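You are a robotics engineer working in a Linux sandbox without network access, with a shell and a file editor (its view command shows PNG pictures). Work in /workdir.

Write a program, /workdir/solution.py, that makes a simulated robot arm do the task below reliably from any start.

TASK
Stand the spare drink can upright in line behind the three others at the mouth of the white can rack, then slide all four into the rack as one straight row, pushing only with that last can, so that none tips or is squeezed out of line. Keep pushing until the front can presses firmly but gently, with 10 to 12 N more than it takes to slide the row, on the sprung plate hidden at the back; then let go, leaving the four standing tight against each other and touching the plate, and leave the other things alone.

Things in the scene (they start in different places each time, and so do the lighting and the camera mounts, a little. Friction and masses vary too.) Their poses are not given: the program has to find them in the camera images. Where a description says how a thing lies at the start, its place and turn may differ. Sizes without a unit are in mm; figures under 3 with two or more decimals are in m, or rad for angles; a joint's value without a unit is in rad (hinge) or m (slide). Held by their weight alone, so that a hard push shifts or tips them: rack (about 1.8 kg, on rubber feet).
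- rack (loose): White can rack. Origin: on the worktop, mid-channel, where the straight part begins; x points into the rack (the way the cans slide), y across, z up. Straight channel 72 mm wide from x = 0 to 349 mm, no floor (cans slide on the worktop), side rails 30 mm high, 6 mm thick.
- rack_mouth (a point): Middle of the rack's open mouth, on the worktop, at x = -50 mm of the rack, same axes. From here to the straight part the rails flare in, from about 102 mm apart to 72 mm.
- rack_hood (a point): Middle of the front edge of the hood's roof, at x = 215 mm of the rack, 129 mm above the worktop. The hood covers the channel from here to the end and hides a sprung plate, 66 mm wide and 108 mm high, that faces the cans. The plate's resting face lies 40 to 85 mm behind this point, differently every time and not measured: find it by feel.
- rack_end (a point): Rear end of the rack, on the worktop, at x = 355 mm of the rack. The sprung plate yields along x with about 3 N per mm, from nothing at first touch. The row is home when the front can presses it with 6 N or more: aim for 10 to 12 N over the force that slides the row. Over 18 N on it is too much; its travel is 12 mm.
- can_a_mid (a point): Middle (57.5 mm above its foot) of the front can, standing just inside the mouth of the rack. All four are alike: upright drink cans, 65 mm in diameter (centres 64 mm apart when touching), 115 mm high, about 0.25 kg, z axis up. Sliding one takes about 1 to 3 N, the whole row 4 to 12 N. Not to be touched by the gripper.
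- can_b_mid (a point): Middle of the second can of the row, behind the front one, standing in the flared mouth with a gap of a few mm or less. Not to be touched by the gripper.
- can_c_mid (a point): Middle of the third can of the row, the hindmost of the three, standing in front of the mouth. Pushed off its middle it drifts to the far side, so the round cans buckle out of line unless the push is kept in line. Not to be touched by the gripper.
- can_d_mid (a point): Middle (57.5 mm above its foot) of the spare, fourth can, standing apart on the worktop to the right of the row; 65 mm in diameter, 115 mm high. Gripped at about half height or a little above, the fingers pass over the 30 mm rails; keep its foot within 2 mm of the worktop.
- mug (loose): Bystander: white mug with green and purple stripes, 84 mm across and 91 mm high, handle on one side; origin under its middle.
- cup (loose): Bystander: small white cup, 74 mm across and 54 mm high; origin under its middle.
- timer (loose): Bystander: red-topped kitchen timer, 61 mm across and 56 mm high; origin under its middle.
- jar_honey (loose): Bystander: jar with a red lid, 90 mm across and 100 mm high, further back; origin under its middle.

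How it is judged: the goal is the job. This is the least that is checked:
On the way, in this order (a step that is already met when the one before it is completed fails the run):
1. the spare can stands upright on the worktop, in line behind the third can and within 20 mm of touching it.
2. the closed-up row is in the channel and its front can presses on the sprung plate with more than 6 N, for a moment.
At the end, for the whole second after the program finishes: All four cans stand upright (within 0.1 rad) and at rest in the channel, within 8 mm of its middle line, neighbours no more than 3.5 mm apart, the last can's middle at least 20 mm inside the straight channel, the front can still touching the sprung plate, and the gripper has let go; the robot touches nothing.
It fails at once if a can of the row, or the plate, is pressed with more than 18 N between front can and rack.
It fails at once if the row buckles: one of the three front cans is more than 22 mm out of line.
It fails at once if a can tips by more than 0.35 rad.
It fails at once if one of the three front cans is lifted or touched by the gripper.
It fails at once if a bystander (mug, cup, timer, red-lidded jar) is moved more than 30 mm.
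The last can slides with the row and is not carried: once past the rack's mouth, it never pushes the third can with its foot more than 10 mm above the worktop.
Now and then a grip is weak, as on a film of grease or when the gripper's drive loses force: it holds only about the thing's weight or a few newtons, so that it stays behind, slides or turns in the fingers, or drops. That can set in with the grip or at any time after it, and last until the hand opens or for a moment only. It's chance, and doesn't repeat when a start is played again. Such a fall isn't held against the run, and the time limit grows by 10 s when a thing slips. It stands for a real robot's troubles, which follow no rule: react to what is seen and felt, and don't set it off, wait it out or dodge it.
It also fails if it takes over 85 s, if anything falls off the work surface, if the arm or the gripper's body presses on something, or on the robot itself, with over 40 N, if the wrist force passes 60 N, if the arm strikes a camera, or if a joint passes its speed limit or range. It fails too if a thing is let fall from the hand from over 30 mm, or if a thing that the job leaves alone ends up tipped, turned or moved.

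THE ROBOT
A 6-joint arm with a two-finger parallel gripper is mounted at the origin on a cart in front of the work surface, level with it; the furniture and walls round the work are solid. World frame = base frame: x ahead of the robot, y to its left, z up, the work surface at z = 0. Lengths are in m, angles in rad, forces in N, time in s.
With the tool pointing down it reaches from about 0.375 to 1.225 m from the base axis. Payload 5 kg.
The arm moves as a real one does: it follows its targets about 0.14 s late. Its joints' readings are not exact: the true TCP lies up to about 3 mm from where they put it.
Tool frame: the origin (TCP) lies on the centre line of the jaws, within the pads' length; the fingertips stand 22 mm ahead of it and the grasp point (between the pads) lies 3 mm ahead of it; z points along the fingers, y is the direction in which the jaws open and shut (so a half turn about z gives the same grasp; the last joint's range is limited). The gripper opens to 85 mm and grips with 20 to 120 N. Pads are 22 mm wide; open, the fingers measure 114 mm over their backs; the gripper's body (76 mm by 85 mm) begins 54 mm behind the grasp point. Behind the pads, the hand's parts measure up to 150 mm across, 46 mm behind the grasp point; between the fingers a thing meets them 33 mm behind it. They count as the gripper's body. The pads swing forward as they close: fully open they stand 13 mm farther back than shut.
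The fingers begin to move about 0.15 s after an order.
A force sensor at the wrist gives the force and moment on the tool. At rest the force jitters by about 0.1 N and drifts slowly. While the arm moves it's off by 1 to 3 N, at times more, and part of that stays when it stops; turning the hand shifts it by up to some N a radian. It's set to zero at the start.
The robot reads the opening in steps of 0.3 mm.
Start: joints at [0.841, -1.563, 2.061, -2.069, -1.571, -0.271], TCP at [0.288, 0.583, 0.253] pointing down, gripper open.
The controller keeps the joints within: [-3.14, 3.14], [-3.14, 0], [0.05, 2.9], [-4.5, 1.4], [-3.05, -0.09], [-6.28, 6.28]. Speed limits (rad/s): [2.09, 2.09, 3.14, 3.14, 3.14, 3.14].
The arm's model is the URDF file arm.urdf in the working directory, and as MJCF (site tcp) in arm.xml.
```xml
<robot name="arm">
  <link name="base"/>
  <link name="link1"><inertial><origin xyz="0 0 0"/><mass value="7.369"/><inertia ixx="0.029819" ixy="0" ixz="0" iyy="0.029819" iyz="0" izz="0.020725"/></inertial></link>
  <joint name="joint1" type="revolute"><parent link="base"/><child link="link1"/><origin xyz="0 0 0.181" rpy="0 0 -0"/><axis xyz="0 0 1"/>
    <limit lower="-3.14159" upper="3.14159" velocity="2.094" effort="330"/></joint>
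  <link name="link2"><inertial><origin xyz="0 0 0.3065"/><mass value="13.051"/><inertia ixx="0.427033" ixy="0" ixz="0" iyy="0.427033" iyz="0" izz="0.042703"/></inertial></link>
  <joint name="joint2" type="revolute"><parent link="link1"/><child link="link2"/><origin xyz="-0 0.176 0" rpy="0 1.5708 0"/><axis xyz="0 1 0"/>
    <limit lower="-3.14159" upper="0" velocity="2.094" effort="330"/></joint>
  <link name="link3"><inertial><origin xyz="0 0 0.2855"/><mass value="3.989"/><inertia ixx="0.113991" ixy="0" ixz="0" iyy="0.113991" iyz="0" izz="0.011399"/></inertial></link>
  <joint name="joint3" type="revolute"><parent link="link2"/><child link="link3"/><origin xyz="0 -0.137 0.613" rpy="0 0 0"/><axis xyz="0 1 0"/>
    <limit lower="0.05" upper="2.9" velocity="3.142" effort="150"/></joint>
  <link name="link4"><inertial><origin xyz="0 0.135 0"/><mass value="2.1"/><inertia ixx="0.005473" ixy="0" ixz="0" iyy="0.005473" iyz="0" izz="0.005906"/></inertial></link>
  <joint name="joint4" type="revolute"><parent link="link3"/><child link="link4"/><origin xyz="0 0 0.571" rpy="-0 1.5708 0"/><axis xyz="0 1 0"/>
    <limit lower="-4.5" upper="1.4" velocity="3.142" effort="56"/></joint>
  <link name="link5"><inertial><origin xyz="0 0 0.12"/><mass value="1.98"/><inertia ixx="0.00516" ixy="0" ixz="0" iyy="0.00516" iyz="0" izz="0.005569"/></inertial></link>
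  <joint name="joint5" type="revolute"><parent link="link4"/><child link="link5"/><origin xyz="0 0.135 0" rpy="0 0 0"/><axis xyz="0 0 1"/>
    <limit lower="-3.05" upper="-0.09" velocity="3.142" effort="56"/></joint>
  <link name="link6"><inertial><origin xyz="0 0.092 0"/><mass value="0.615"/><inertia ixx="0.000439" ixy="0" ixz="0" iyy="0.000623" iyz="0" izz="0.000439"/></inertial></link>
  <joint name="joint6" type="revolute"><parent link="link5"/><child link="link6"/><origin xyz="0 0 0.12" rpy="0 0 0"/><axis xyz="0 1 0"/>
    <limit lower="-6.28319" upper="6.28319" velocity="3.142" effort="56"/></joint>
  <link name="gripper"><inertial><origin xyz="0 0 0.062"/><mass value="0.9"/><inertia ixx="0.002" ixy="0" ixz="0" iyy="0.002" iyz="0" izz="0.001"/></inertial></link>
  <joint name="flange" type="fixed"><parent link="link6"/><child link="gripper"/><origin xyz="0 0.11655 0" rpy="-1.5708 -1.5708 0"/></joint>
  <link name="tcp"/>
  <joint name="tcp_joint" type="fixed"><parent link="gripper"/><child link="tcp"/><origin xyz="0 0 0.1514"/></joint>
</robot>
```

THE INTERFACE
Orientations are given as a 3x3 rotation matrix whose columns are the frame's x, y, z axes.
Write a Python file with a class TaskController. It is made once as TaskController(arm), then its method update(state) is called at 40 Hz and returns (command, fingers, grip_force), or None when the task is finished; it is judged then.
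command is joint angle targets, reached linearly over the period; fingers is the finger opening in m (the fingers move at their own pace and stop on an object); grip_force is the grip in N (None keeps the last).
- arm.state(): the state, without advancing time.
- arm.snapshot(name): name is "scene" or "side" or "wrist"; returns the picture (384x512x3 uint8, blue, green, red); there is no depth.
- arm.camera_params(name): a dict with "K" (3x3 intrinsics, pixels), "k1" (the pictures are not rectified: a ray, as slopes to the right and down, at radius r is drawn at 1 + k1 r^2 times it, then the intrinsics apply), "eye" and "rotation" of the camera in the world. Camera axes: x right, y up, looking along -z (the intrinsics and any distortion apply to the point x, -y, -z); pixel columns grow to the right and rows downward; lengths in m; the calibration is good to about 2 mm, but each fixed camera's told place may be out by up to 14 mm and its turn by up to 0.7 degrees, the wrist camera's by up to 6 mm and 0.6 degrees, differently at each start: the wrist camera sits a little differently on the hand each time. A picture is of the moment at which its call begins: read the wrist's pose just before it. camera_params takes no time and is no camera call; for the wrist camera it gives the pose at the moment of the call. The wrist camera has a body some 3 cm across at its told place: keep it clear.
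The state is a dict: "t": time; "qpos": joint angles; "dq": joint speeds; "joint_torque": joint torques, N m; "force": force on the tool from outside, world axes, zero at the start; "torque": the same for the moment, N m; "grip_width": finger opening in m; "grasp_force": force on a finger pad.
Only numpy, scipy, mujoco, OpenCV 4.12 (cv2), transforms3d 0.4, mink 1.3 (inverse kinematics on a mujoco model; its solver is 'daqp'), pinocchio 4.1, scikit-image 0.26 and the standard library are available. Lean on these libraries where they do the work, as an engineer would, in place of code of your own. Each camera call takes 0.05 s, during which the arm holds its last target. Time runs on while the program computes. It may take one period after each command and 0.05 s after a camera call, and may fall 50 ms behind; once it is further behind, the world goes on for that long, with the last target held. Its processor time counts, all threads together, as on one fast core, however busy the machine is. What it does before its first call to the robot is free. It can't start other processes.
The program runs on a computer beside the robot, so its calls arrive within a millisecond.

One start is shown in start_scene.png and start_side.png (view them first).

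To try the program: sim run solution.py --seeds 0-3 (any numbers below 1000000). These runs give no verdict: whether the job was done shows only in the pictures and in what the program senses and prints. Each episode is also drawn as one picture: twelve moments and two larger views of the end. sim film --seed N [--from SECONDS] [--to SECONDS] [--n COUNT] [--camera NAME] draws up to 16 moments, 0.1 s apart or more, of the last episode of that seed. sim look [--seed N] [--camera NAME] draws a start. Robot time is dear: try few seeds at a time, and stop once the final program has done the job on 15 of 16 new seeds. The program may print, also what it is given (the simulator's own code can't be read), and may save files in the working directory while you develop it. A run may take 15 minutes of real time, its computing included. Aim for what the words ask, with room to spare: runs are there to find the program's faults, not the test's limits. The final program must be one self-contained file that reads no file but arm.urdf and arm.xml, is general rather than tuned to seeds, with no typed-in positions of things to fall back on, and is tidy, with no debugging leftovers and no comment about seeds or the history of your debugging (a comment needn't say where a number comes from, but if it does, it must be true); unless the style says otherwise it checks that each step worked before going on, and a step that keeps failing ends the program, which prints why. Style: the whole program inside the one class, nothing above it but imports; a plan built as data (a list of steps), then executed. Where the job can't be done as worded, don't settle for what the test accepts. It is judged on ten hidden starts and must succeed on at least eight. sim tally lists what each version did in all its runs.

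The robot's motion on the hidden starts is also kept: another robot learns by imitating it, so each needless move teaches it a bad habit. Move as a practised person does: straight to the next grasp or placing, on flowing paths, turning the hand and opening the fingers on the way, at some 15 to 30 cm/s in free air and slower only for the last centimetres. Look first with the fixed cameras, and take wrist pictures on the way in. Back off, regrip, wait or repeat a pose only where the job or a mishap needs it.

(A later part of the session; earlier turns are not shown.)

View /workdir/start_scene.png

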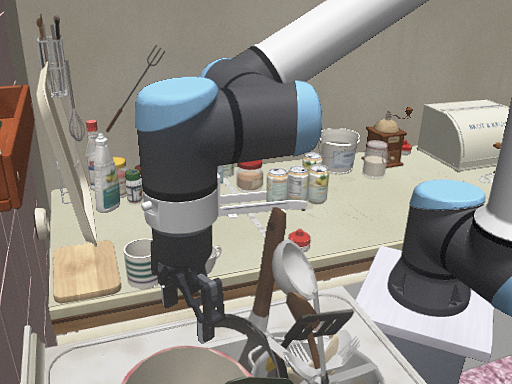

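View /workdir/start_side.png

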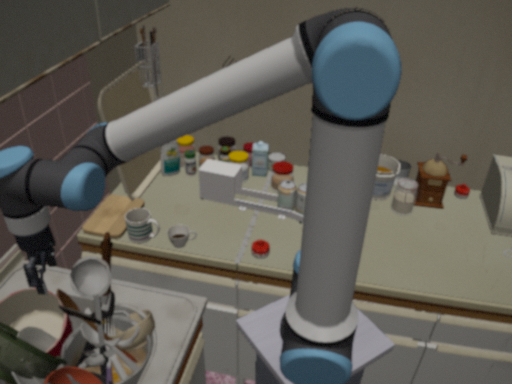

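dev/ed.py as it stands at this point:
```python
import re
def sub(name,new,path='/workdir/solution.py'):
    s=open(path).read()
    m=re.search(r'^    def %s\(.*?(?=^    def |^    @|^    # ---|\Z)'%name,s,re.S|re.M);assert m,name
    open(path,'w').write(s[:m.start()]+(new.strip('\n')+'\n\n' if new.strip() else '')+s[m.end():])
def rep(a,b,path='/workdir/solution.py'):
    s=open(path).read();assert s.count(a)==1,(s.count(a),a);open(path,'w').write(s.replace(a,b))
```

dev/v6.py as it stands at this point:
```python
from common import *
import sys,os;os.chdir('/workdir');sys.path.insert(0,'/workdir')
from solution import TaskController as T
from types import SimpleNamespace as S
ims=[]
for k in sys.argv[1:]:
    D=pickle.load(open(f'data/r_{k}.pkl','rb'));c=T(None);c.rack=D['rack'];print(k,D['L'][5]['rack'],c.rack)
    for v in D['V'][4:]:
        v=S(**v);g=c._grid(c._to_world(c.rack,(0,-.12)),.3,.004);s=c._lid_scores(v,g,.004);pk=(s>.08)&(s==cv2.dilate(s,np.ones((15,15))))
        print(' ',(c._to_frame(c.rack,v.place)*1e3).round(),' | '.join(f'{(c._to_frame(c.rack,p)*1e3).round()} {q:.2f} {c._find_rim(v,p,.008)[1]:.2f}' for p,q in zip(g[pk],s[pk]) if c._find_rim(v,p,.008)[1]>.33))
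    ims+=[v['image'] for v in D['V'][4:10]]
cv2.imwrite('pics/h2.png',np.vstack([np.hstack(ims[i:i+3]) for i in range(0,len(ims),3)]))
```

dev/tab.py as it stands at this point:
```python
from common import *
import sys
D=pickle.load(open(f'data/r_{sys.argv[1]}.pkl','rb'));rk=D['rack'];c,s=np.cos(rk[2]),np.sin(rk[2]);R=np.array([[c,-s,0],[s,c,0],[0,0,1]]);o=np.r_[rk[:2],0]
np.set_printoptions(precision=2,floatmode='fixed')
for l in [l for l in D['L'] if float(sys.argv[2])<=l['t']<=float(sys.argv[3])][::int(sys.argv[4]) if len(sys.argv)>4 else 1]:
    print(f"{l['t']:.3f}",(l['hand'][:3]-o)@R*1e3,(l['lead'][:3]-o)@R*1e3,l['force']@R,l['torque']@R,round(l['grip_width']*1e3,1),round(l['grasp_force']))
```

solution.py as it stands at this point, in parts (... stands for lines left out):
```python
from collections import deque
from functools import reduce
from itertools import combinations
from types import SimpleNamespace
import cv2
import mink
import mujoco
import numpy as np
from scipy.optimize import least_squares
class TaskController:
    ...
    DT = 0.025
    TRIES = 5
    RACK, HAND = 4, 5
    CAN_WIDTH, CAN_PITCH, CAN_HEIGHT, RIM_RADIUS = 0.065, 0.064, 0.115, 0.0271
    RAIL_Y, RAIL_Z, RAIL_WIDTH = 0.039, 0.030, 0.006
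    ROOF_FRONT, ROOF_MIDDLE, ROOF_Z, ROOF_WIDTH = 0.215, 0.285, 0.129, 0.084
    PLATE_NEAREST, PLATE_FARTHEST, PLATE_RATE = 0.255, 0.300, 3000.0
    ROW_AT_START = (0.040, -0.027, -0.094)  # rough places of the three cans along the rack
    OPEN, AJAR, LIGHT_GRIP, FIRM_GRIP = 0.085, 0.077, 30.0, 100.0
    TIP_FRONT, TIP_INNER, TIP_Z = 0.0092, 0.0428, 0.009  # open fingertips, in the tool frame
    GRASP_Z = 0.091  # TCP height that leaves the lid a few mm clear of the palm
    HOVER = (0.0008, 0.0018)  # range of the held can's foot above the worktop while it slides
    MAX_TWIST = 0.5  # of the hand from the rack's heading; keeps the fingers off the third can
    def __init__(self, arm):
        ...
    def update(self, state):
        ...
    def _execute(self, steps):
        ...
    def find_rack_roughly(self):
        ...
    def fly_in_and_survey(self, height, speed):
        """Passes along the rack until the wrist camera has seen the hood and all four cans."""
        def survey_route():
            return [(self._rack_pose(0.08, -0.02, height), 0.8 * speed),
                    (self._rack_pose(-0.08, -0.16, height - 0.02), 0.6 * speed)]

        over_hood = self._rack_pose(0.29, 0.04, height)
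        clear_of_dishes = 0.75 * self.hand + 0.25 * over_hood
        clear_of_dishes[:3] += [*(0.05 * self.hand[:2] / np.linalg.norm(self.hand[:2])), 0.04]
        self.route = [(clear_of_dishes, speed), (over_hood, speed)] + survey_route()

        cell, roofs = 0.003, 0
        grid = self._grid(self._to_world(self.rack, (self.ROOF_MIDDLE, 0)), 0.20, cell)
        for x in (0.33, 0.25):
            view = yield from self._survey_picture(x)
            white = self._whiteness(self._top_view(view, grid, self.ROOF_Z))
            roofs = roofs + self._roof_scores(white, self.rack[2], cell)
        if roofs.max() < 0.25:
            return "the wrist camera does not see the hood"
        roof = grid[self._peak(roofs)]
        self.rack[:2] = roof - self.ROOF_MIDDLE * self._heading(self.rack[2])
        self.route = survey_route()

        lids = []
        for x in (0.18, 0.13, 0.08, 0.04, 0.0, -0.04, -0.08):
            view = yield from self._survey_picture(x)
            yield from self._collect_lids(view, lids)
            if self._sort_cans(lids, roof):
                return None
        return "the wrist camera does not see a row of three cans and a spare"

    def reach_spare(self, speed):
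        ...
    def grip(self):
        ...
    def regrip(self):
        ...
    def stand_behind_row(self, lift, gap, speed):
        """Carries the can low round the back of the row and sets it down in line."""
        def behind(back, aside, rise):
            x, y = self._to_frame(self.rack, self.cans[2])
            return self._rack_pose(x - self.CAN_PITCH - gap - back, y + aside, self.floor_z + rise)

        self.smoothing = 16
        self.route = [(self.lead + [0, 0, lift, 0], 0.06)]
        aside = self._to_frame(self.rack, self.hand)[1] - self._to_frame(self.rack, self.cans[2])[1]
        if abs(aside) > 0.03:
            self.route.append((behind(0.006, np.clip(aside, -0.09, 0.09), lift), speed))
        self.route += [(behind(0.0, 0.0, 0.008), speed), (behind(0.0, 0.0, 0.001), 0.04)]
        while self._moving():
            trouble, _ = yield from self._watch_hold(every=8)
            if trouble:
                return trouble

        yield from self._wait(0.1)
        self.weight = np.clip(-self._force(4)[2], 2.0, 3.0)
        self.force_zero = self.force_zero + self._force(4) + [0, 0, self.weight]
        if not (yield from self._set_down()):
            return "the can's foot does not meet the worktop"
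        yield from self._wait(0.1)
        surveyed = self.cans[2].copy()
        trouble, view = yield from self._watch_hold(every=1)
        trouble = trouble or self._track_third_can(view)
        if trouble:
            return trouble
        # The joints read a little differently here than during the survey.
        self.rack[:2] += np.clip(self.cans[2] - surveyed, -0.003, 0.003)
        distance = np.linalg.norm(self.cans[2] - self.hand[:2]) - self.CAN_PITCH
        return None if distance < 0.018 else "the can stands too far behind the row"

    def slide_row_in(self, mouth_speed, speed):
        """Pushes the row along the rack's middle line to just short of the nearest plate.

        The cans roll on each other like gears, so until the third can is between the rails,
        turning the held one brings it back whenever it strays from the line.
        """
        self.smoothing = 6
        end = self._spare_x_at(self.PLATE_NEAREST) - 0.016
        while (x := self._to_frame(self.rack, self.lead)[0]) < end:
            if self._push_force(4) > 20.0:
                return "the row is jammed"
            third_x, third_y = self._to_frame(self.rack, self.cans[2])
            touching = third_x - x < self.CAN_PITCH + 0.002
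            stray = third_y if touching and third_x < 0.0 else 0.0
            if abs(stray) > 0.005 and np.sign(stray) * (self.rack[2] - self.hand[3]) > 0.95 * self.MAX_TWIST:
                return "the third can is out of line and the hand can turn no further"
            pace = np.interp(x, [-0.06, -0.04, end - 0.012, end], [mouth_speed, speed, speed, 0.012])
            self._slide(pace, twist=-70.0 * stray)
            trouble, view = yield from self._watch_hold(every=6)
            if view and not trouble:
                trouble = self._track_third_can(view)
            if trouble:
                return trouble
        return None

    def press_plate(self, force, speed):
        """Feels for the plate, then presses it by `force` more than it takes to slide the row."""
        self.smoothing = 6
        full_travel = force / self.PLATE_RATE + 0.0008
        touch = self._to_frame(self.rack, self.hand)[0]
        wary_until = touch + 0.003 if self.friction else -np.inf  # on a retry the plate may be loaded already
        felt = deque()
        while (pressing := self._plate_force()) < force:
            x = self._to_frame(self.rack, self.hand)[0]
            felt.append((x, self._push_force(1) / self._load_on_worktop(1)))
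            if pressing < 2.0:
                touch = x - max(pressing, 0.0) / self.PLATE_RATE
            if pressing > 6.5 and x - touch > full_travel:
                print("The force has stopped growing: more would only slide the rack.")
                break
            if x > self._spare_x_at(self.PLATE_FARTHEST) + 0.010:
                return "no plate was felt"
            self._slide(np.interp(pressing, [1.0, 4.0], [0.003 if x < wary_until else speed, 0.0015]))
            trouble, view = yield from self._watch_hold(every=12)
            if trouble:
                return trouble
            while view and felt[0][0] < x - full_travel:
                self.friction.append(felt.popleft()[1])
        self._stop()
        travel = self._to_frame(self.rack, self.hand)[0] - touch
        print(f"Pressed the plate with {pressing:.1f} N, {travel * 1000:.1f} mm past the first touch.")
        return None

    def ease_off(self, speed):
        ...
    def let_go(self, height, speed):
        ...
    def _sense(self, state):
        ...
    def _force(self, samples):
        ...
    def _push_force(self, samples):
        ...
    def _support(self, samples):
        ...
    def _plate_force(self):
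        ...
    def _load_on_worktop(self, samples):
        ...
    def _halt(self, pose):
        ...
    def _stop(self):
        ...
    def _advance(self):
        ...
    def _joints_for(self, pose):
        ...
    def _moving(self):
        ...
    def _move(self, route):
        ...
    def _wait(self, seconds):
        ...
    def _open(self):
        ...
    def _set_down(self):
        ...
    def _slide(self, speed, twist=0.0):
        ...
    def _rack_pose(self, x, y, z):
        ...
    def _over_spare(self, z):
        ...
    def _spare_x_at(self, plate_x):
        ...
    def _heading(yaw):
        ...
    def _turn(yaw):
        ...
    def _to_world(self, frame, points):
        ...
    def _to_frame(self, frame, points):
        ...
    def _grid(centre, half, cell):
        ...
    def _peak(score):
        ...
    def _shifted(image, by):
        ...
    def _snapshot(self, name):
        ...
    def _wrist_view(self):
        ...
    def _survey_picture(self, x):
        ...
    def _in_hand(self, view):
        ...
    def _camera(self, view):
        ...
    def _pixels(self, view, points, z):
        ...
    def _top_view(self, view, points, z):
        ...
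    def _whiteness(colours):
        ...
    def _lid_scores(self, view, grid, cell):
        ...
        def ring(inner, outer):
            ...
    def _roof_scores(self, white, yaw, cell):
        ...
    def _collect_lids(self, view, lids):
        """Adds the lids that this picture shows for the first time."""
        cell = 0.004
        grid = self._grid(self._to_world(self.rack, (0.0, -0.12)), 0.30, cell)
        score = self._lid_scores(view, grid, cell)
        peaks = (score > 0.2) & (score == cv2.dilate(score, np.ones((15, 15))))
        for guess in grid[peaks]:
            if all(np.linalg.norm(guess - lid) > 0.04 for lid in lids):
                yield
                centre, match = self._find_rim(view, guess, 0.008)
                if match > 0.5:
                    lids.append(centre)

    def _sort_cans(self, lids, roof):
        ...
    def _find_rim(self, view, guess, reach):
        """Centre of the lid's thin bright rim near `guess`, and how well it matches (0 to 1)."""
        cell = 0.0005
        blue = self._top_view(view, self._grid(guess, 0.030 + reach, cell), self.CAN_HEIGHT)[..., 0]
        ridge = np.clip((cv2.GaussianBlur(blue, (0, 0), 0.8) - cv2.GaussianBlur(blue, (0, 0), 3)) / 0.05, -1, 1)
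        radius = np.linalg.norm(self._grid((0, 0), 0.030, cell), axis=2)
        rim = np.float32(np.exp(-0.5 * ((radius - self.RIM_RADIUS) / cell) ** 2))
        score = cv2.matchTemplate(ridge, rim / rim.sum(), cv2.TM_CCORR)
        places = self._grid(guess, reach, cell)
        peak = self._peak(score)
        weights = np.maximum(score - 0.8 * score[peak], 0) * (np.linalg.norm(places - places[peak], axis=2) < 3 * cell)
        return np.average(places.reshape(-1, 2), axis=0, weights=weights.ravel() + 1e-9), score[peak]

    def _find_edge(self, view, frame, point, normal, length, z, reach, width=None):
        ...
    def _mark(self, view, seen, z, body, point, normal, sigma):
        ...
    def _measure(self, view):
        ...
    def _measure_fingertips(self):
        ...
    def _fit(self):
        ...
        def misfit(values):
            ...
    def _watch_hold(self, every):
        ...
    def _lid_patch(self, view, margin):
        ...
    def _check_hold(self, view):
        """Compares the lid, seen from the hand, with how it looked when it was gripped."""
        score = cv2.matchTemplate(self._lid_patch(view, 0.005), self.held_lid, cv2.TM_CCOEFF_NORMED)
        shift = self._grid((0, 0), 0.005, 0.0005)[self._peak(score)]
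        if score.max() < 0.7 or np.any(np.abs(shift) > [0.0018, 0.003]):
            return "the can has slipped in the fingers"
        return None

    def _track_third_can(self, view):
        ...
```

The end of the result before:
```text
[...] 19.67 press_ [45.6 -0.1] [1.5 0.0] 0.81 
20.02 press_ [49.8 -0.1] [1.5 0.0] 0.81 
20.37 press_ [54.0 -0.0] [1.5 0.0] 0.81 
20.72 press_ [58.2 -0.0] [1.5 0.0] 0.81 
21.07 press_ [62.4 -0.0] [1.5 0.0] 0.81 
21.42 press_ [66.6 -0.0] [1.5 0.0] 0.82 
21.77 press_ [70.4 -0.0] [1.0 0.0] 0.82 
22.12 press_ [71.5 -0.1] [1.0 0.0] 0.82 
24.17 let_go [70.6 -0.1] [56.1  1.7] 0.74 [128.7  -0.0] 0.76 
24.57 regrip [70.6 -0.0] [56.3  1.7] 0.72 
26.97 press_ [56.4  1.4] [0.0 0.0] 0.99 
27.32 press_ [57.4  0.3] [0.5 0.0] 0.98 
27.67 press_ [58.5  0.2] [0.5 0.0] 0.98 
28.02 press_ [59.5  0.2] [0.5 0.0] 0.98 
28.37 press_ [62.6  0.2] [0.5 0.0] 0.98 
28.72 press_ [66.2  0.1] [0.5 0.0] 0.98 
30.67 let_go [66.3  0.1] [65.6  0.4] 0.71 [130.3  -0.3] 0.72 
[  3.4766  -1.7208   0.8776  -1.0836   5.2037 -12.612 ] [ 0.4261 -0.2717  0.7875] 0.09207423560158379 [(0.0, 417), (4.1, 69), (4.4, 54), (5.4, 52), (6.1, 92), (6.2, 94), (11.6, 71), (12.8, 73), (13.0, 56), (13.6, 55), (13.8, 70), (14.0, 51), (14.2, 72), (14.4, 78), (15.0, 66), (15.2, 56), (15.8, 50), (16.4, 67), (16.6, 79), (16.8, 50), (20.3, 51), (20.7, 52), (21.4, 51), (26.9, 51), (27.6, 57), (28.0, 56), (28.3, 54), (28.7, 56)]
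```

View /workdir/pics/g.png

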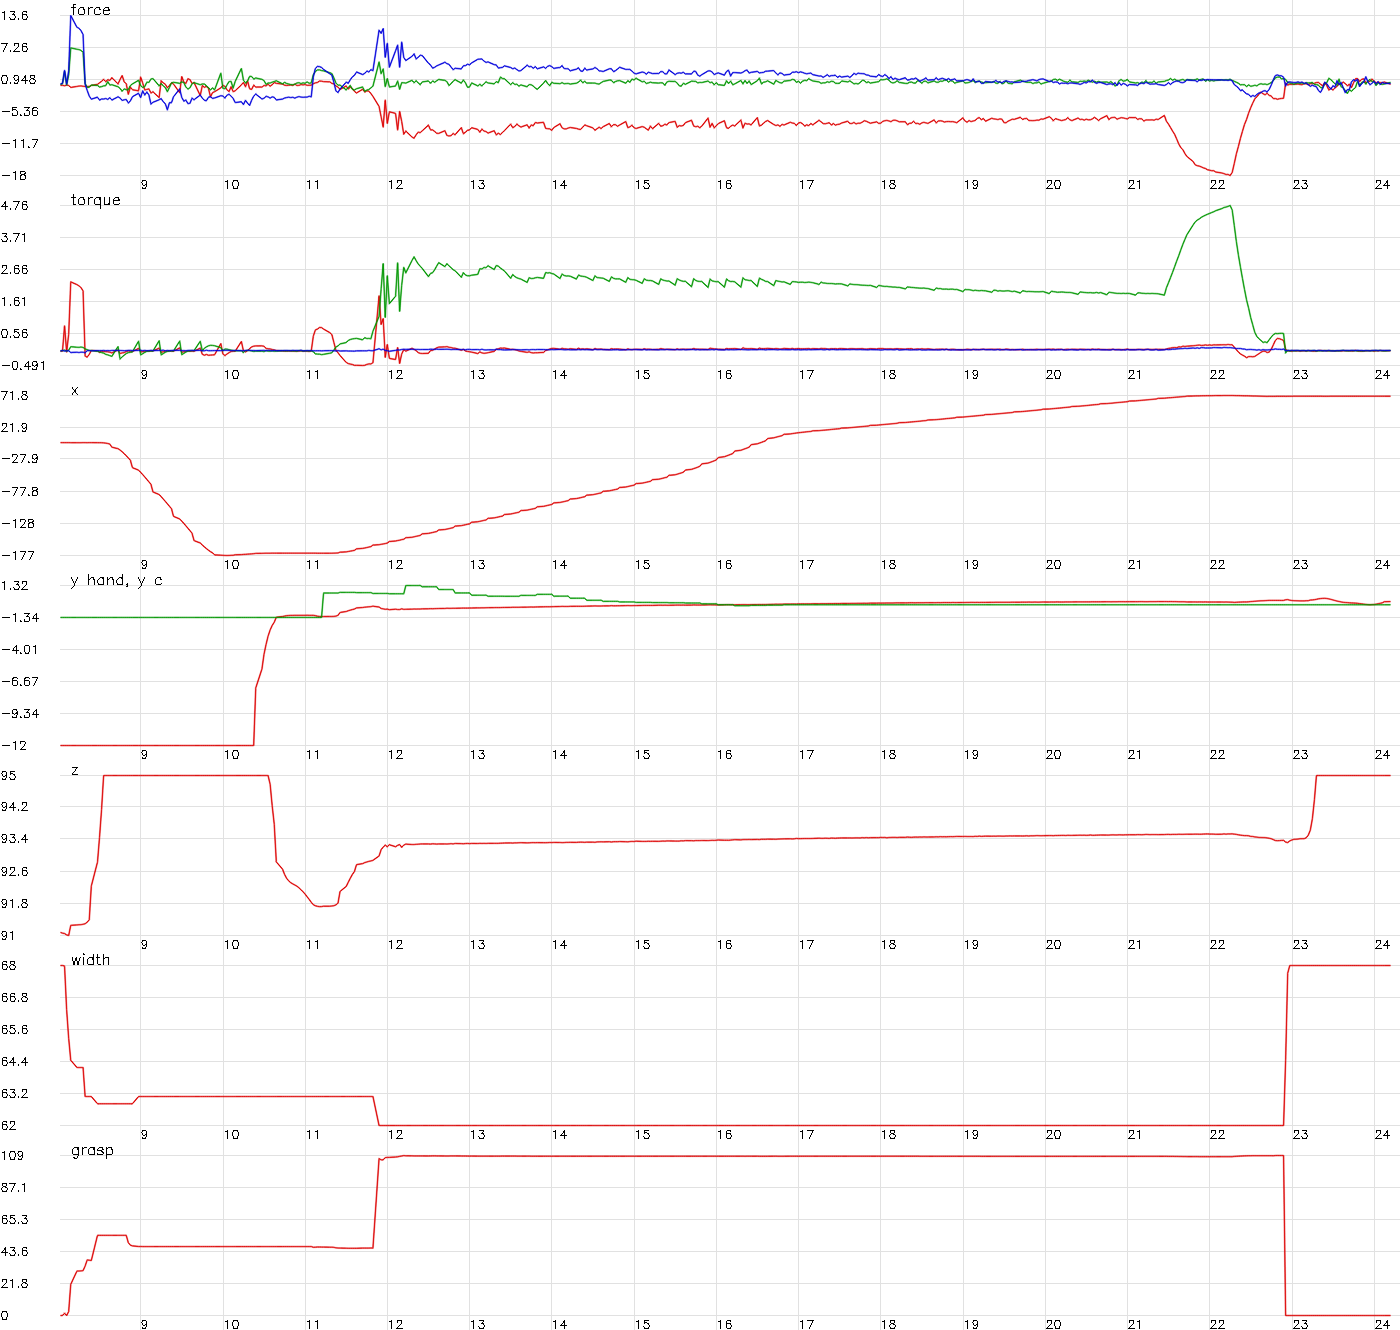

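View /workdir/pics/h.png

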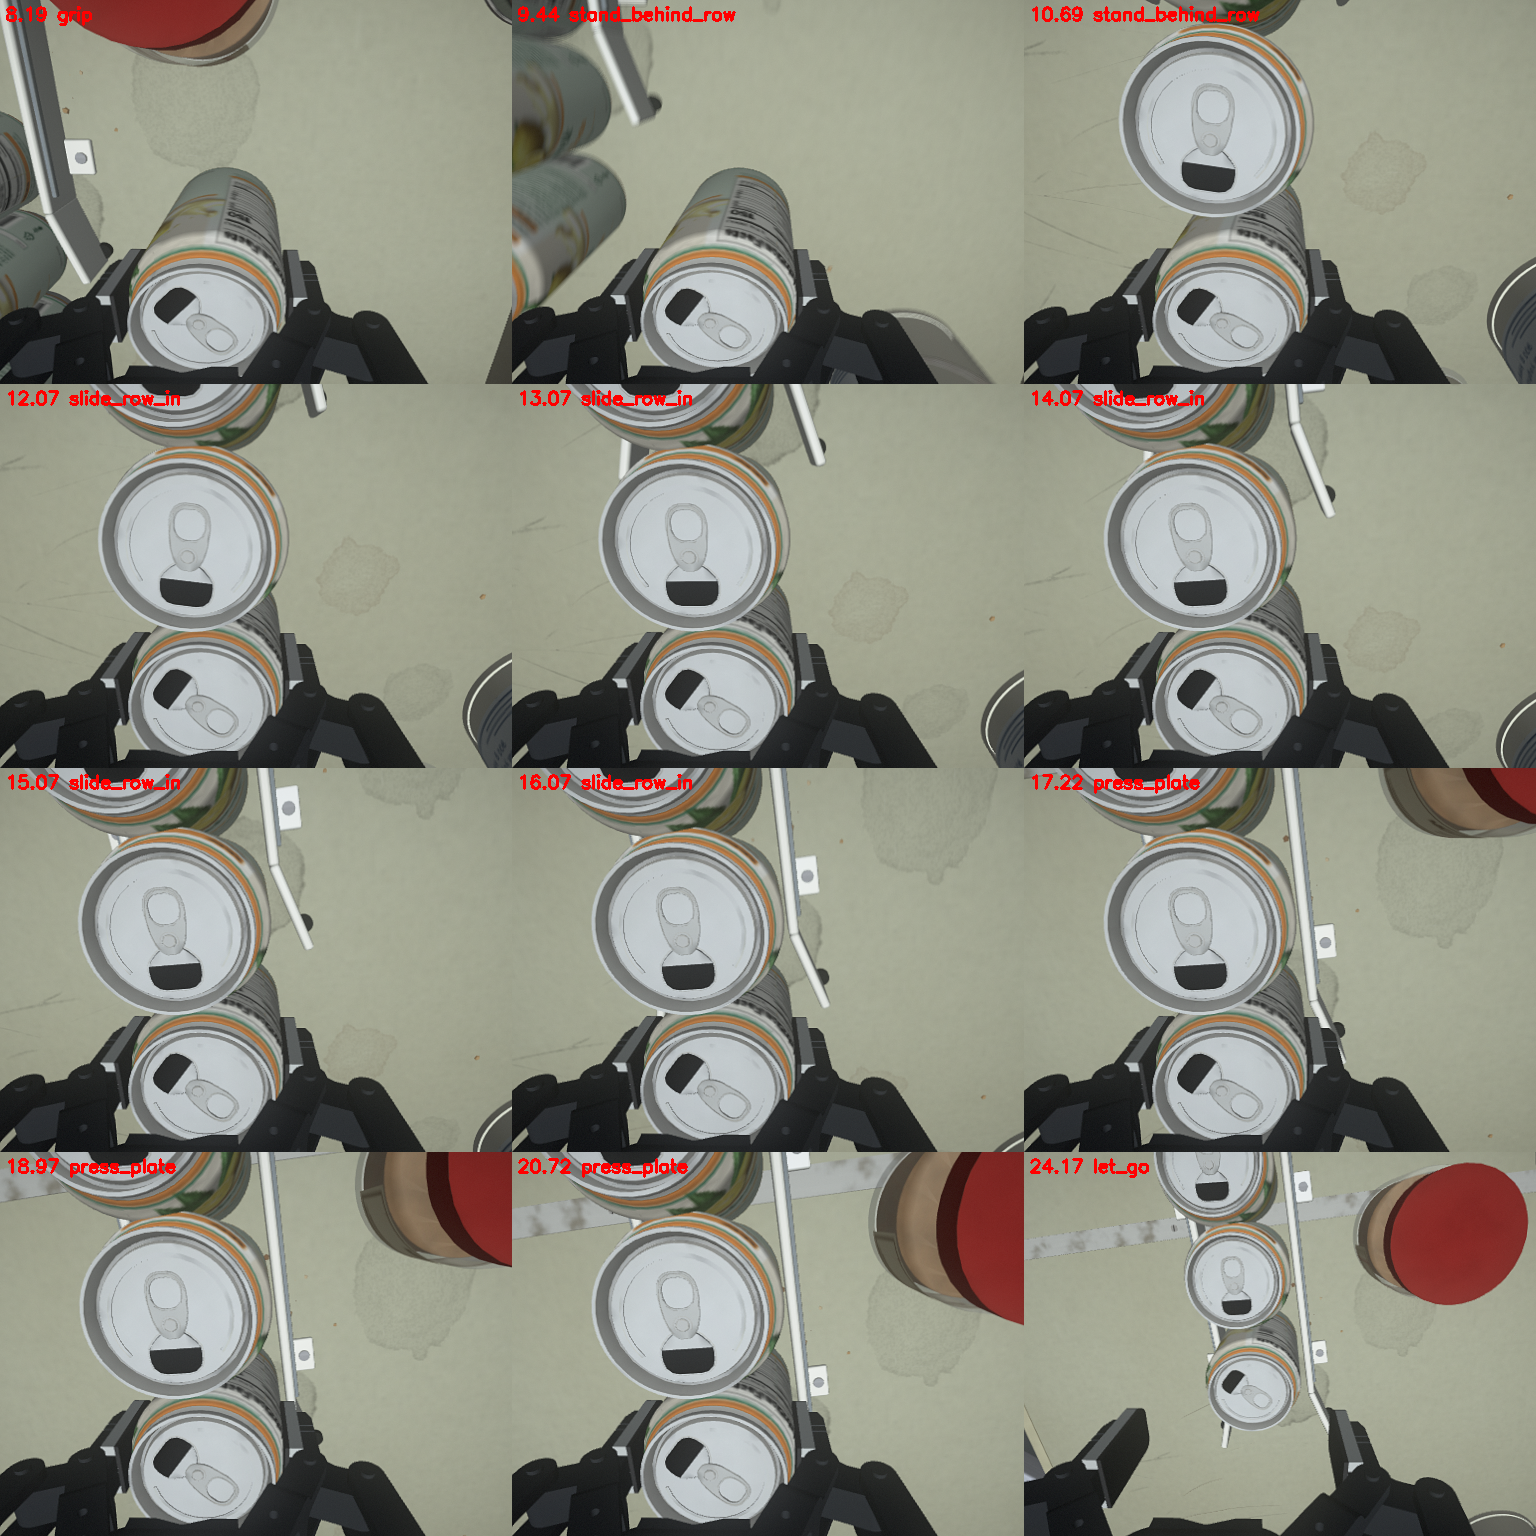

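```bash
cd /workdir; cat > dev/e11.py <<'E'
from ed import *
rep('score.max() < 0.7 or np.any(np.abs(shift) > [0.0018, 0.003])','score.max() < 0.85 or np.any(np.abs(shift) > [0.0013, 0.003])')
sub('_track_third_can','''
    def _watch_row(self, every):
        """Like _watch_hold, and follows the third can, just ahead of the held one, in the pictures."""
        trouble, view = yield from self._watch_hold(every)
        if trouble or not view:
            return trouble, view
        x = self._to_frame(self.rack, view.place)[0] + self.CAN_PITCH
        known = self._to_frame(self.rack, self.cans[2])
        centre, match = self._find_rim(view, self._to_world(self.rack, (max(x, known[0]), known[1])), 0.012)
        if match < 0.3:
            return "the third can is not in front of the spare", view
        self.cans[2] = centre
        if np.linalg.norm(centre - view.place[:2]) < self.CAN_PITCH - 0.0025:
            return "the can has turned in the fingers", view
        return None, view
''')
rep('''        trouble, view = yield from self._watch_hold(every=1)
        trouble = trouble or self._track_third_can(view)
''','''        trouble, _ = yield from self._watch_row(every=1)
''')
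rep('''            trouble, view = yield from self._watch_hold(every=6)
            if view and not trouble:
                trouble = self._track_third_can(view)
''','''            trouble, _ = yield from self._watch_row(every=6)
''')
rep('self._watch_hold(every=12)','self._watch_row(every=12)')
rep('''        rim = np.float32(np.exp(-0.5 * ((radius - self.RIM_RADIUS) / cell) ** 2))
        score = cv2.matchTemplate(ridge, rim / rim.sum(), cv2.TM_CCORR)
''','''        # An error in the camera's height makes the rim look a little larger or smaller.
        rims = [np.float32(np.exp(-0.5 * ((radius - self.RIM_RADIUS) / cell + n) ** 2)) for n in (-1, 0, 1)]
        score = max((cv2.matchTemplate(ridge, rim / rim.sum(), cv2.TM_CCORR) for rim in rims), key=np.max)
''')
rep('self._rack_pose(-0.08, -0.16, height - 0.02)','self._rack_pose(-0.24, -0.19, height - 0.02)')
rep('for x in (0.18, 0.13, 0.08, 0.04, 0.0, -0.04, -0.08):','for x in np.arange(0.16, -0.25, -0.05):')
rep('(0.0, -0.12)), 0.30, cell)','(-0.05, -0.14)), 0.32, cell)')
rep('peaks = (score > 0.2)','peaks = (score > 0.15)')
E
cd dev; python e11.py; cd ..; tail -c 200 solution.py; python dev/v6.py 3888 2698 3346 1983| cut -c1-260; python dev/tab.py 3346 19.9 21.0 3
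```

```text
iew
        self.cans[2] = centre
        if np.linalg.norm(centre - view.place[:2]) < self.CAN_PITCH - 0.0025:
            return "the can has turned in the fingers", view
        return None, view

3888 [ 0.385 -0.248  0.667] [ 0.385 -0.248  0.667]
  [171.  28.] [ -71. -242.] 0.41 0.42 | [-32. -18.] 0.22 0.36 | [ 34. -19.] 0.49 0.75
  [122.   3.] [ -73. -246.] 0.49 0.51 | [-101.  -15.] 0.41 0.36 | [-35. -16.] 0.45 0.71 | [ 30. -17.] 0.36 0.79
  [ 75. -26.] [ -77. -243.] 0.46 0.72 | [-103.  -24.] 0.37 0.69 | [-34. -22.] 0.48 0.79 | [ 30. -17.] 0.37 0.78
  [ 36. -59.] [ -77. -243.] 0.41 0.79 | [-106.  -21.] 0.30 0.72 | [-34. -22.] 0.48 0.80 | [ 28. -20.] 0.38 0.82
  [ -5. -95.] [ -76. -249.] 0.42 0.79 | [-103.  -24.] 0.34 0.75 | [-37. -25.] 0.49 0.82 | [ 30. -17.] 0.43 0.85
  [ -46. -130.] [ -76. -249.] 0.36 0.85 | [-106.  -21.] 0.33 0.76 | [-37. -25.] 0.49 0.83 | [ 28. -20.] 0.45 0.84
  [ -78. -159.] [ -81. -249.] 0.39 0.85 | [-106.  -21.] 0.26 0.78 | [-37. -25.] 0.51 0.81 | [ 28. -20.] 0.45 0.83
2698 [ 0.448 -0.159  0.917] [ 0.448 -0.159  0.917]
  [173.  26.] [-33.  21.] 0.40 0.70 | [31. 10.] 0.32 0.76
  [123.   3.] [-101.   19.] 0.37 0.66 | [-36.  19.] 0.43 0.76 | [30. 19.] 0.32 0.78
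  [ 75. -26.] [-105.   17.] 0.30 0.74 | [-36.  19.] 0.43 0.80 | [31. 10.] 0.36 0.81
  [ 36. -59.] [-104.   22.] 0.29 0.77 | [-39.  16.] 0.42 0.82 | [31. 10.] 0.31 0.83
  [ -5. -95.] [-107.   20.] 0.28 0.60 | [-39.  16.] 0.39 0.80 | [27. 16.] 0.28 0.82
  [ -46. -130.] [-107.   20.] 0.27 0.77 | [-42.  14.] 0.38 0.78 | [23. 14.] 0.27 0.85
  [ -78. -159.] [-211. -226.] 0.21 0.52 | [-105.   17.] 0.32 0.78 | [-39.  16.] 0.36 0.80 | [23. 14.] 0.26 0.79
3346 [ 0.494 -0.216  0.667] [ 0.4966 -0.2134  0.6693]
  [166.   7.] [-108.    1.] 0.47 0.62 | [-40.   3.] 0.44 0.70 | [26.  3.] 0.41 0.80
  [118.  -8.] [-106.    4.] 0.39 0.68 | [-40.   3.] 0.45 0.79 | [26.  3.] 0.43 0.78
  [ 72. -28.] [-108.    1.] 0.38 0.71 | [-40.   3.] 0.44 0.82 | [26.  3.] 0.46 0.84
  [ 32. -59.] [-106.    4.] 0.39 0.77 | [-40.   3.] 0.42 0.82 | [26.  3.] 0.41 0.85
  [ -9. -95.] [-108.    1.] 0.38 0.81 | [-40.   3.] 0.39 0.79 | [26.  3.] 0.41 0.86
  [ -50. -131.] [-108.    1.] 0.39 0.82 | [-43.   0.] 0.39 0.83 | [23. -1.] 0.36 0.85
  [ -82. -159.] [-191. -219.] 0.31 0.62 | [-108.    1.] 0.38 0.80 | [-43.   0.] 0.41 0.84 | [29.  0.] 0.41 0.84
  [-147. -195.] [-193. -222.] 0.35 0.85
  [-189. -222.] [-193. -222.] 0.43 0.47
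  [-189. -222.] [-193. -222.] 0.39 0.44
  [-188. -219.] [-197. -214.] 0.54 0.43
  [-187. -190.] [-203. -184.] 0.46 0.48
  [-186. -150.] [-202. -149.] 0.35 0.47
  [-184. -110.] [-195. -109.] 0.42 0.47
  [-182.  -73.] [-196.  -72.] 0.44 0.49
  [-179.  -34.] [-193.  -29.] 0.45 0.47 | [-106.    4.] 0.54 0.61
  [-177.   -4.] [-187.   -2.] 0.40 0.38 | [-114.    1.] 0.26 0.76
  [-177.    0.] [-179.    1.] 0.38 0.50 | [-111.    4.] 0.28 0.74
  [-176.    0.] [-179.    1.] 0.36 0.50 | [-111.    4.] 0.26 0.74
  [-172.    0.] [-176.   -1.] 0.26 0.47 | [-108.    1.] 0.38 0.72
  [-166.    0.] [-171.   -0.] 0.30 0.48 | [-106.    4.] 0.41 0.76
  [-160.    0.] [-165.    0.] 0.42 0.47 | [-100.    5.] 0.42 0.78
  [-154.    0.] [-159.    1.] 0.45 0.48 | [-94.   6.] 0.41 0.77
  [-148.    0.] [-154.    2.] 0.45 0.47 | [-86.   4.] 0.40 0.79
  [-142.    0.] [-148.    2.] 0.50 0.45 | [-83.   1.] 0.44 0.78
  [-136.    0.] [-142.    3.] 0.32 0.47 | [-77.   2.] 0.34 0.79
  [-130.    0.] [-134.    1.] 0.40 0.48 | [-68.   0.] 0.43 0.80
  [-124.    0.] [-128.    2.] 0.38 0.46 | [-63.   1.] 0.44 0.80
  [-118.    0.] [-122.    2.] 0.44 0.46 | [-57.   2.] 0.40 0.81
  [-112.    0.] [-117.    3.] 0.43 0.47 | [-51.   2.] 0.41 0.78
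  [-106.    0.] [-111.    4.] 0.41 0.44 | [-45.  -3.] 0.40 0.80
  [-100.    0.] [-106.    4.] 0.32 0.47 | [-39.  -2.] 0.43 0.81
  [-94.   0.] [-97.   3.] 0.34 0.45 | [-34.  -1.] 0.43 0.77
  [-88.  -0.] [-91.   3.] 0.41 0.47 | [-28.  -1.] 0.41 0.82
  [-82.  -0.] [-86.   4.] 0.47 0.46 | [-23.  -0.] 0.40 0.76
  [-76.  -0.] [-80.   5.] 0.44 0.45 | [-17.   0.] 0.38 0.81
  [-70.   0.] [-74.   5.] 0.30 0.47 | [-8. -1.] 0.39 0.80
  [-64.  -0.] [-69.   6.] 0.33 0.45 | [-3. -1.] 0.43 0.79
  [-58.  -0.] [-63.   6.] 0.37 0.47 | [ 3. -0.] 0.43 0.79
  [-51.   0.] [-54.   5.] 0.38 0.47 | [9. 1.] 0.37 0.79
  [-42.   0.] [-46.   3.] 0.36 0.44 | [17. -1.] 0.41 0.80
  [-32.  -0.] [-40.   3.] 0.37 0.47 | [29.  0.] 0.42 0.81
  [-22.   0.] [-26.   2.] 0.30 0.45 | [40.  1.] 0.41 0.81
  [-12.   0.] [-18.   6.] 0.36 0.45 | [49. -0.] 0.43 0.78
  [-2.  0.] [-6.  2.] 0.34 0.47 | [60.  1.] 0.42 0.79
  [7. 0.] [-0.  2.] 0.31 0.46 | [69. -1.] 0.40 0.79
  [15.  0.] [11.  4.] 0.44 0.45 | [74. -0.] 0.39 0.77
  [19.  0.] [14.  7.] 0.33 0.47 | [80.  0.] 0.42 0.78
  [23.  0.] [20.  2.] 0.32 0.46 | [86.  1.] 0.43 0.79
  [28.  0.] [22.  5.] 0.39 0.46 | [89. -1.] 0.42 0.78
  [32.  0.] [26.  3.] 0.37 0.43 | [91.  2.] 0.38 0.79
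  [36.  0.] [31.  3.] 0.40 0.46 | [97.  2.] 0.38 0.75
  [40.  0.] [37.  4.] 0.42 0.46 | [100.  -0.] 0.38 0.78
  [44. -0.] [40.  1.] 0.39 0.47 | [106.   1.] 0.42 0.75
  [46. -0.] [42.  5.] 0.38 0.46 | [106.   1.] 0.39 0.77
  [47. -0.] [42.  5.] 0.41 0.46 | [106.   1.] 0.37 0.77
  [46.  0.] [42.  5.] 0.27 0.80 | [106.   1.] 0.41 0.74 | [170.   5.] 0.09 0.41
1983 [ 0.438 -0.282  0.833] [ 0.4261 -0.2717  0.7875]
  [173.   7.] [-39.  -1.] 0.44 0.40 | [26.  2.] 0.40 0.42
  [121. -14.] [ -11. -148.] 0.27 0.35 | [-107.   -1.] 0.39 0.40 | [-39.  -1.] 0.46 0.40 | [26.  2.] 0.42 0.40
  [ 78. -39.] [ -11. -148.] 0.29 0.54 | [-107.   -1.] 0.38 0.45 | [-39.  -1.] 0.45 0.38 | [29. -1.] 0.40 0.45
  [ 40. -73.] [  -9. -151.] 0.28 0.58 | [-104.   -4.] 0.40 0.43 | [-37.  -4.] 0.43 0.51 | [29. -1.] 0.39 0.53
  [   0. -110.] [  -9. -151.] 0.24 0.52 | [-104.   -4.] 0.44 0.35 | [-37.  -4.] 0.43 0.48 | [29. -1.] 0.39 0.50
  [ -39. -148.] [-104.   -4.] 0.42 0.41 | [-37.  -4.] 0.45 0.48 | [29. -1.] 0.37 0.46
  [ -70. -178.] [  -6. -148.] 0.24 0.82 | [-102.   -1.] 0.41 0.79 | [-34.  -1.] 0.44 0.85 | [34.  4.] 0.42 0.83
  [ -45. -166.] [  -6. -148.] 0.18 0.53 | [-102.   -1.] 0.41 0.39 | [-34.  -1.] 0.45 0.41 | [31.  2.] 0.52 0.36
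  [  -2. -149.] [  -6. -148.] 0.35 0.47
  [  -2. -148.] [  -9. -145.] 0.36 0.42
  [  -5. -147.] [ -20. -145.] 0.47 0.35
  [ -33. -139.] [ -48. -134.] 0.37 0.50
  [ -70. -126.] [ -88. -123.] 0.47 0.49
  [-108. -114.] [-124. -108.] 0.41 0.49
  [-147. -102.] [-164. -103.] 0.50 0.49
  [-175.  -84.] [-192.  -80.] 0.46 0.50
  [-177.  -47.] [-192.  -46.] 0.38 0.48 | [-104.    2.] 0.42 0.48
  [-175.  -11.] [-189.   -9.] 0.46 0.34 | [-110.    2.] 0.23 0.84
  [-174.   -2.] [-181.   -1.] 0.34 0.44 | [-113.   -1.] 0.26 0.70
  [-174.   -1.] [-181.   -1.] 0.36 0.43 | [-113.   -1.] 0.29 0.70
  [-173.   -1.] [-181.   -1.] 0.32 0.44 | [-110.    2.] 0.25 0.71
  [-169.   -1.] [-175.   -1.] 0.32 0.41 | [-107.   -1.] 0.36 0.73
  [-163.   -0.] [-169.   -1.] 0.23 0.44 | [-107.   -1.] 0.31 0.74
  [-157.   -1.] [-164.   -1.] 0.25 0.38 | [-102.   -1.] 0.33 0.67
  [-151.   -1.] [-158.   -1.] 0.27 0.39 | [-96.  -1.] 0.35 0.71
  [-145.   -1.] [-152.   -1.] 0.29 0.39 | [-87.   2.] 0.36 0.76
  [-139.   -1.] [-147.   -1.] 0.29 0.40 | [-82.   2.] 0.29 0.74
  [-133.   -1.] [-141.   -1.] 0.27 0.40 | [-76.   2.] 0.29 0.76
  [-127.   -1.] [-136.   -1.] 0.27 0.37 | [-70.   2.] 0.26 0.72
  [-121.   -1.] [-65.   2.] 0.35 0.74
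  [-115.   -1.] [-59.   2.] 0.36 0.74
  [-109.   -0.] [-53.   2.] 0.35 0.71
  [-103.   -0.] [-48.   2.] 0.36 0.74
  [-97.  -0.] [-39.  -1.] 0.36 0.71
  [-91.  -0.] [-34.  -1.] 0.35 0.74
  [-85.  -0.] [-28.  -1.] 0.35 0.72
  [-79.  -0.] [-22.  -1.] 0.36 0.73
  [-73.  -0.] [-17.  -1.] 0.36 0.73
  [-67.  -0.] [-11.  -1.] 0.34 0.73
  [-61.  -0.] [-5. -1.] 0.30 0.73
  [-55.  -0.] [3. 2.] 0.26 0.69
  [-47.  -0.] [9. 2.] 0.35 0.69
  [-37.  -0.] [20.  2.] 0.27 0.70
  [-28.  -0.] [29. -1.] 0.33 0.70
  [-18.  -0.] [40. -1.] 0.34 0.71
  [-8. -0.] [48.  2.] 0.35 0.73
  [ 2. -0.] [-5. -1.] 0.27 0.45 | [60.  1.] 0.29 0.73
  [10. -0.] [65.  1.] 0.34 0.69
  [16. -0.] [74. -1.] 0.34 0.72
  [20. -0.] [14.  2.] 0.33 0.42 | [77.  1.] 0.34 0.71
  [25. -0.] [82.  1.] 0.23 0.71
  [29. -0.] [85. -1.] 0.35 0.71
  [33. -0.] [88.  1.] 0.34 0.70
  [37. -0.] [94.  1.] 0.31 0.69
  [41. -0.] [99.  1.] 0.23 0.68
  [46. -0.] [102.  -1.] 0.35 0.67
  [50. -0.] [105.   1.] 0.35 0.68
  [54. -0.] [111.   1.] 0.31 0.69
  [58. -0.] [116.   1.] 0.21 0.70
  [62. -0.] [119.  -1.] 0.33 0.71
  [67. -0.] [122.   1.] 0.34 0.71
  [70. -0.] [128.   1.] 0.31 0.69
  [72. -0.] [65.  1.] 0.33 0.42 | [128.   1.] 0.30 0.68
  [71. -0.] [51.  4.] 0.22 0.82 | [122.   1.] 0.36 0.81 | [184.   1.] 0.16 0.41
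  [71. -0.] [51.  4.] 0.22 0.81 | [122.   1.] 0.36 0.80 | [184.   1.] 0.16 0.41
  [56.  2.] [51.  4.] 0.32 0.43 | [119.  -1.] 0.18 0.73
  [56.  1.] [51.  4.] 0.30 0.43 | [119.  -1.] 0.19 0.72
  [57.  0.] [51. -1.] 0.30 0.48 | [122.   1.] 0.19 0.73
  [58.  0.] [54.  2.] 0.32 0.43 | [122.   1.] 0.19 0.73
  [59.  0.] [54.  2.] 0.39 0.40 | [122.   1.] 0.22 0.73
  [63.  0.] [57. -1.] 0.24 0.47 | [122.   1.] 0.20 0.75
  [66.  0.] [60.  1.] 0.27 0.40 | [125.  -1.] 0.31 0.77
  [66.  0.] [60.  1.] 0.17 0.79 | [125.  -1.] 0.30 0.76
19.908 [45.01 -0.05 91.73] [46.99 -0.00 91.82] [-13.66  -0.43   2.62] [-0.03  3.66 -0.02] 62.0 112
19.983 [45.57 -0.08 91.74] [47.10  0.00 91.83] [-15.46  -0.36   2.91] [-0.03  4.19 -0.01] 62.0 112
20.058 [45.92 -0.10 91.75] [47.21  0.00 91.84] [-16.57  -0.18   3.42] [-0.03  4.50 -0.02] 62.0 112
20.133 [46.12 -0.10 91.75] [47.32  0.00 91.85] [-17.08  -0.45   3.48] [-0.04  4.67 -0.02] 62.0 112
20.258 [46.33 -0.11 91.76] [47.51  0.00 91.87] [-17.43  -0.19   3.63] [-0.05  4.83 -0.03] 62.0 112
20.333 [46.43 -0.11 91.77] [47.62  0.00 91.88] [-17.74  -0.35   3.46] [-0.07  4.92 -0.02] 62.0 112
20.408 [46.55 -0.10 91.77] [47.74  0.00 91.89] [-16.12  -0.28   2.65] [-0.12  4.50 -0.02] 62.0 112
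20.483 [46.69 -0.09 91.77] [47.85  0.00 91.90] [-16.71  -0.52   2.89] [-0.13  4.60 -0.03] 62.0 112
20.608 [46.89 -0.08 91.78] [48.04  0.00 91.91] [-16.58  -0.40   2.58] [-0.14  4.56 -0.02] 62.0 112
20.683 [46.99 -0.07 91.78] [48.15  0.00 91.92] [-16.80  -0.42   2.63] [-0.13  4.57 -0.02] 62.0 112
20.758 [47.11 -0.06 91.78] [48.26  0.00 91.93] [-16.45  -0.52   2.30] [-0.14  4.56 -0.02] 62.0 112
20.833 [47.22 -0.05 91.79] [48.37  0.00 91.94] [-16.42  -0.36   2.29] [-0.14  4.54 -0.03] 62.0 112
20.908 [47.29 -0.06 91.79] [46.88 -0.05 91.93] [-15.64  -0.40   2.06] [-0.14  4.36 -0.02] 62.0 112
20.983 [47.06 -0.04 91.77] [46.51 -0.05 91.93] [-8.66 -1.27 -1.35] [-0.35  2.46 -0.04] 62.0 112
```

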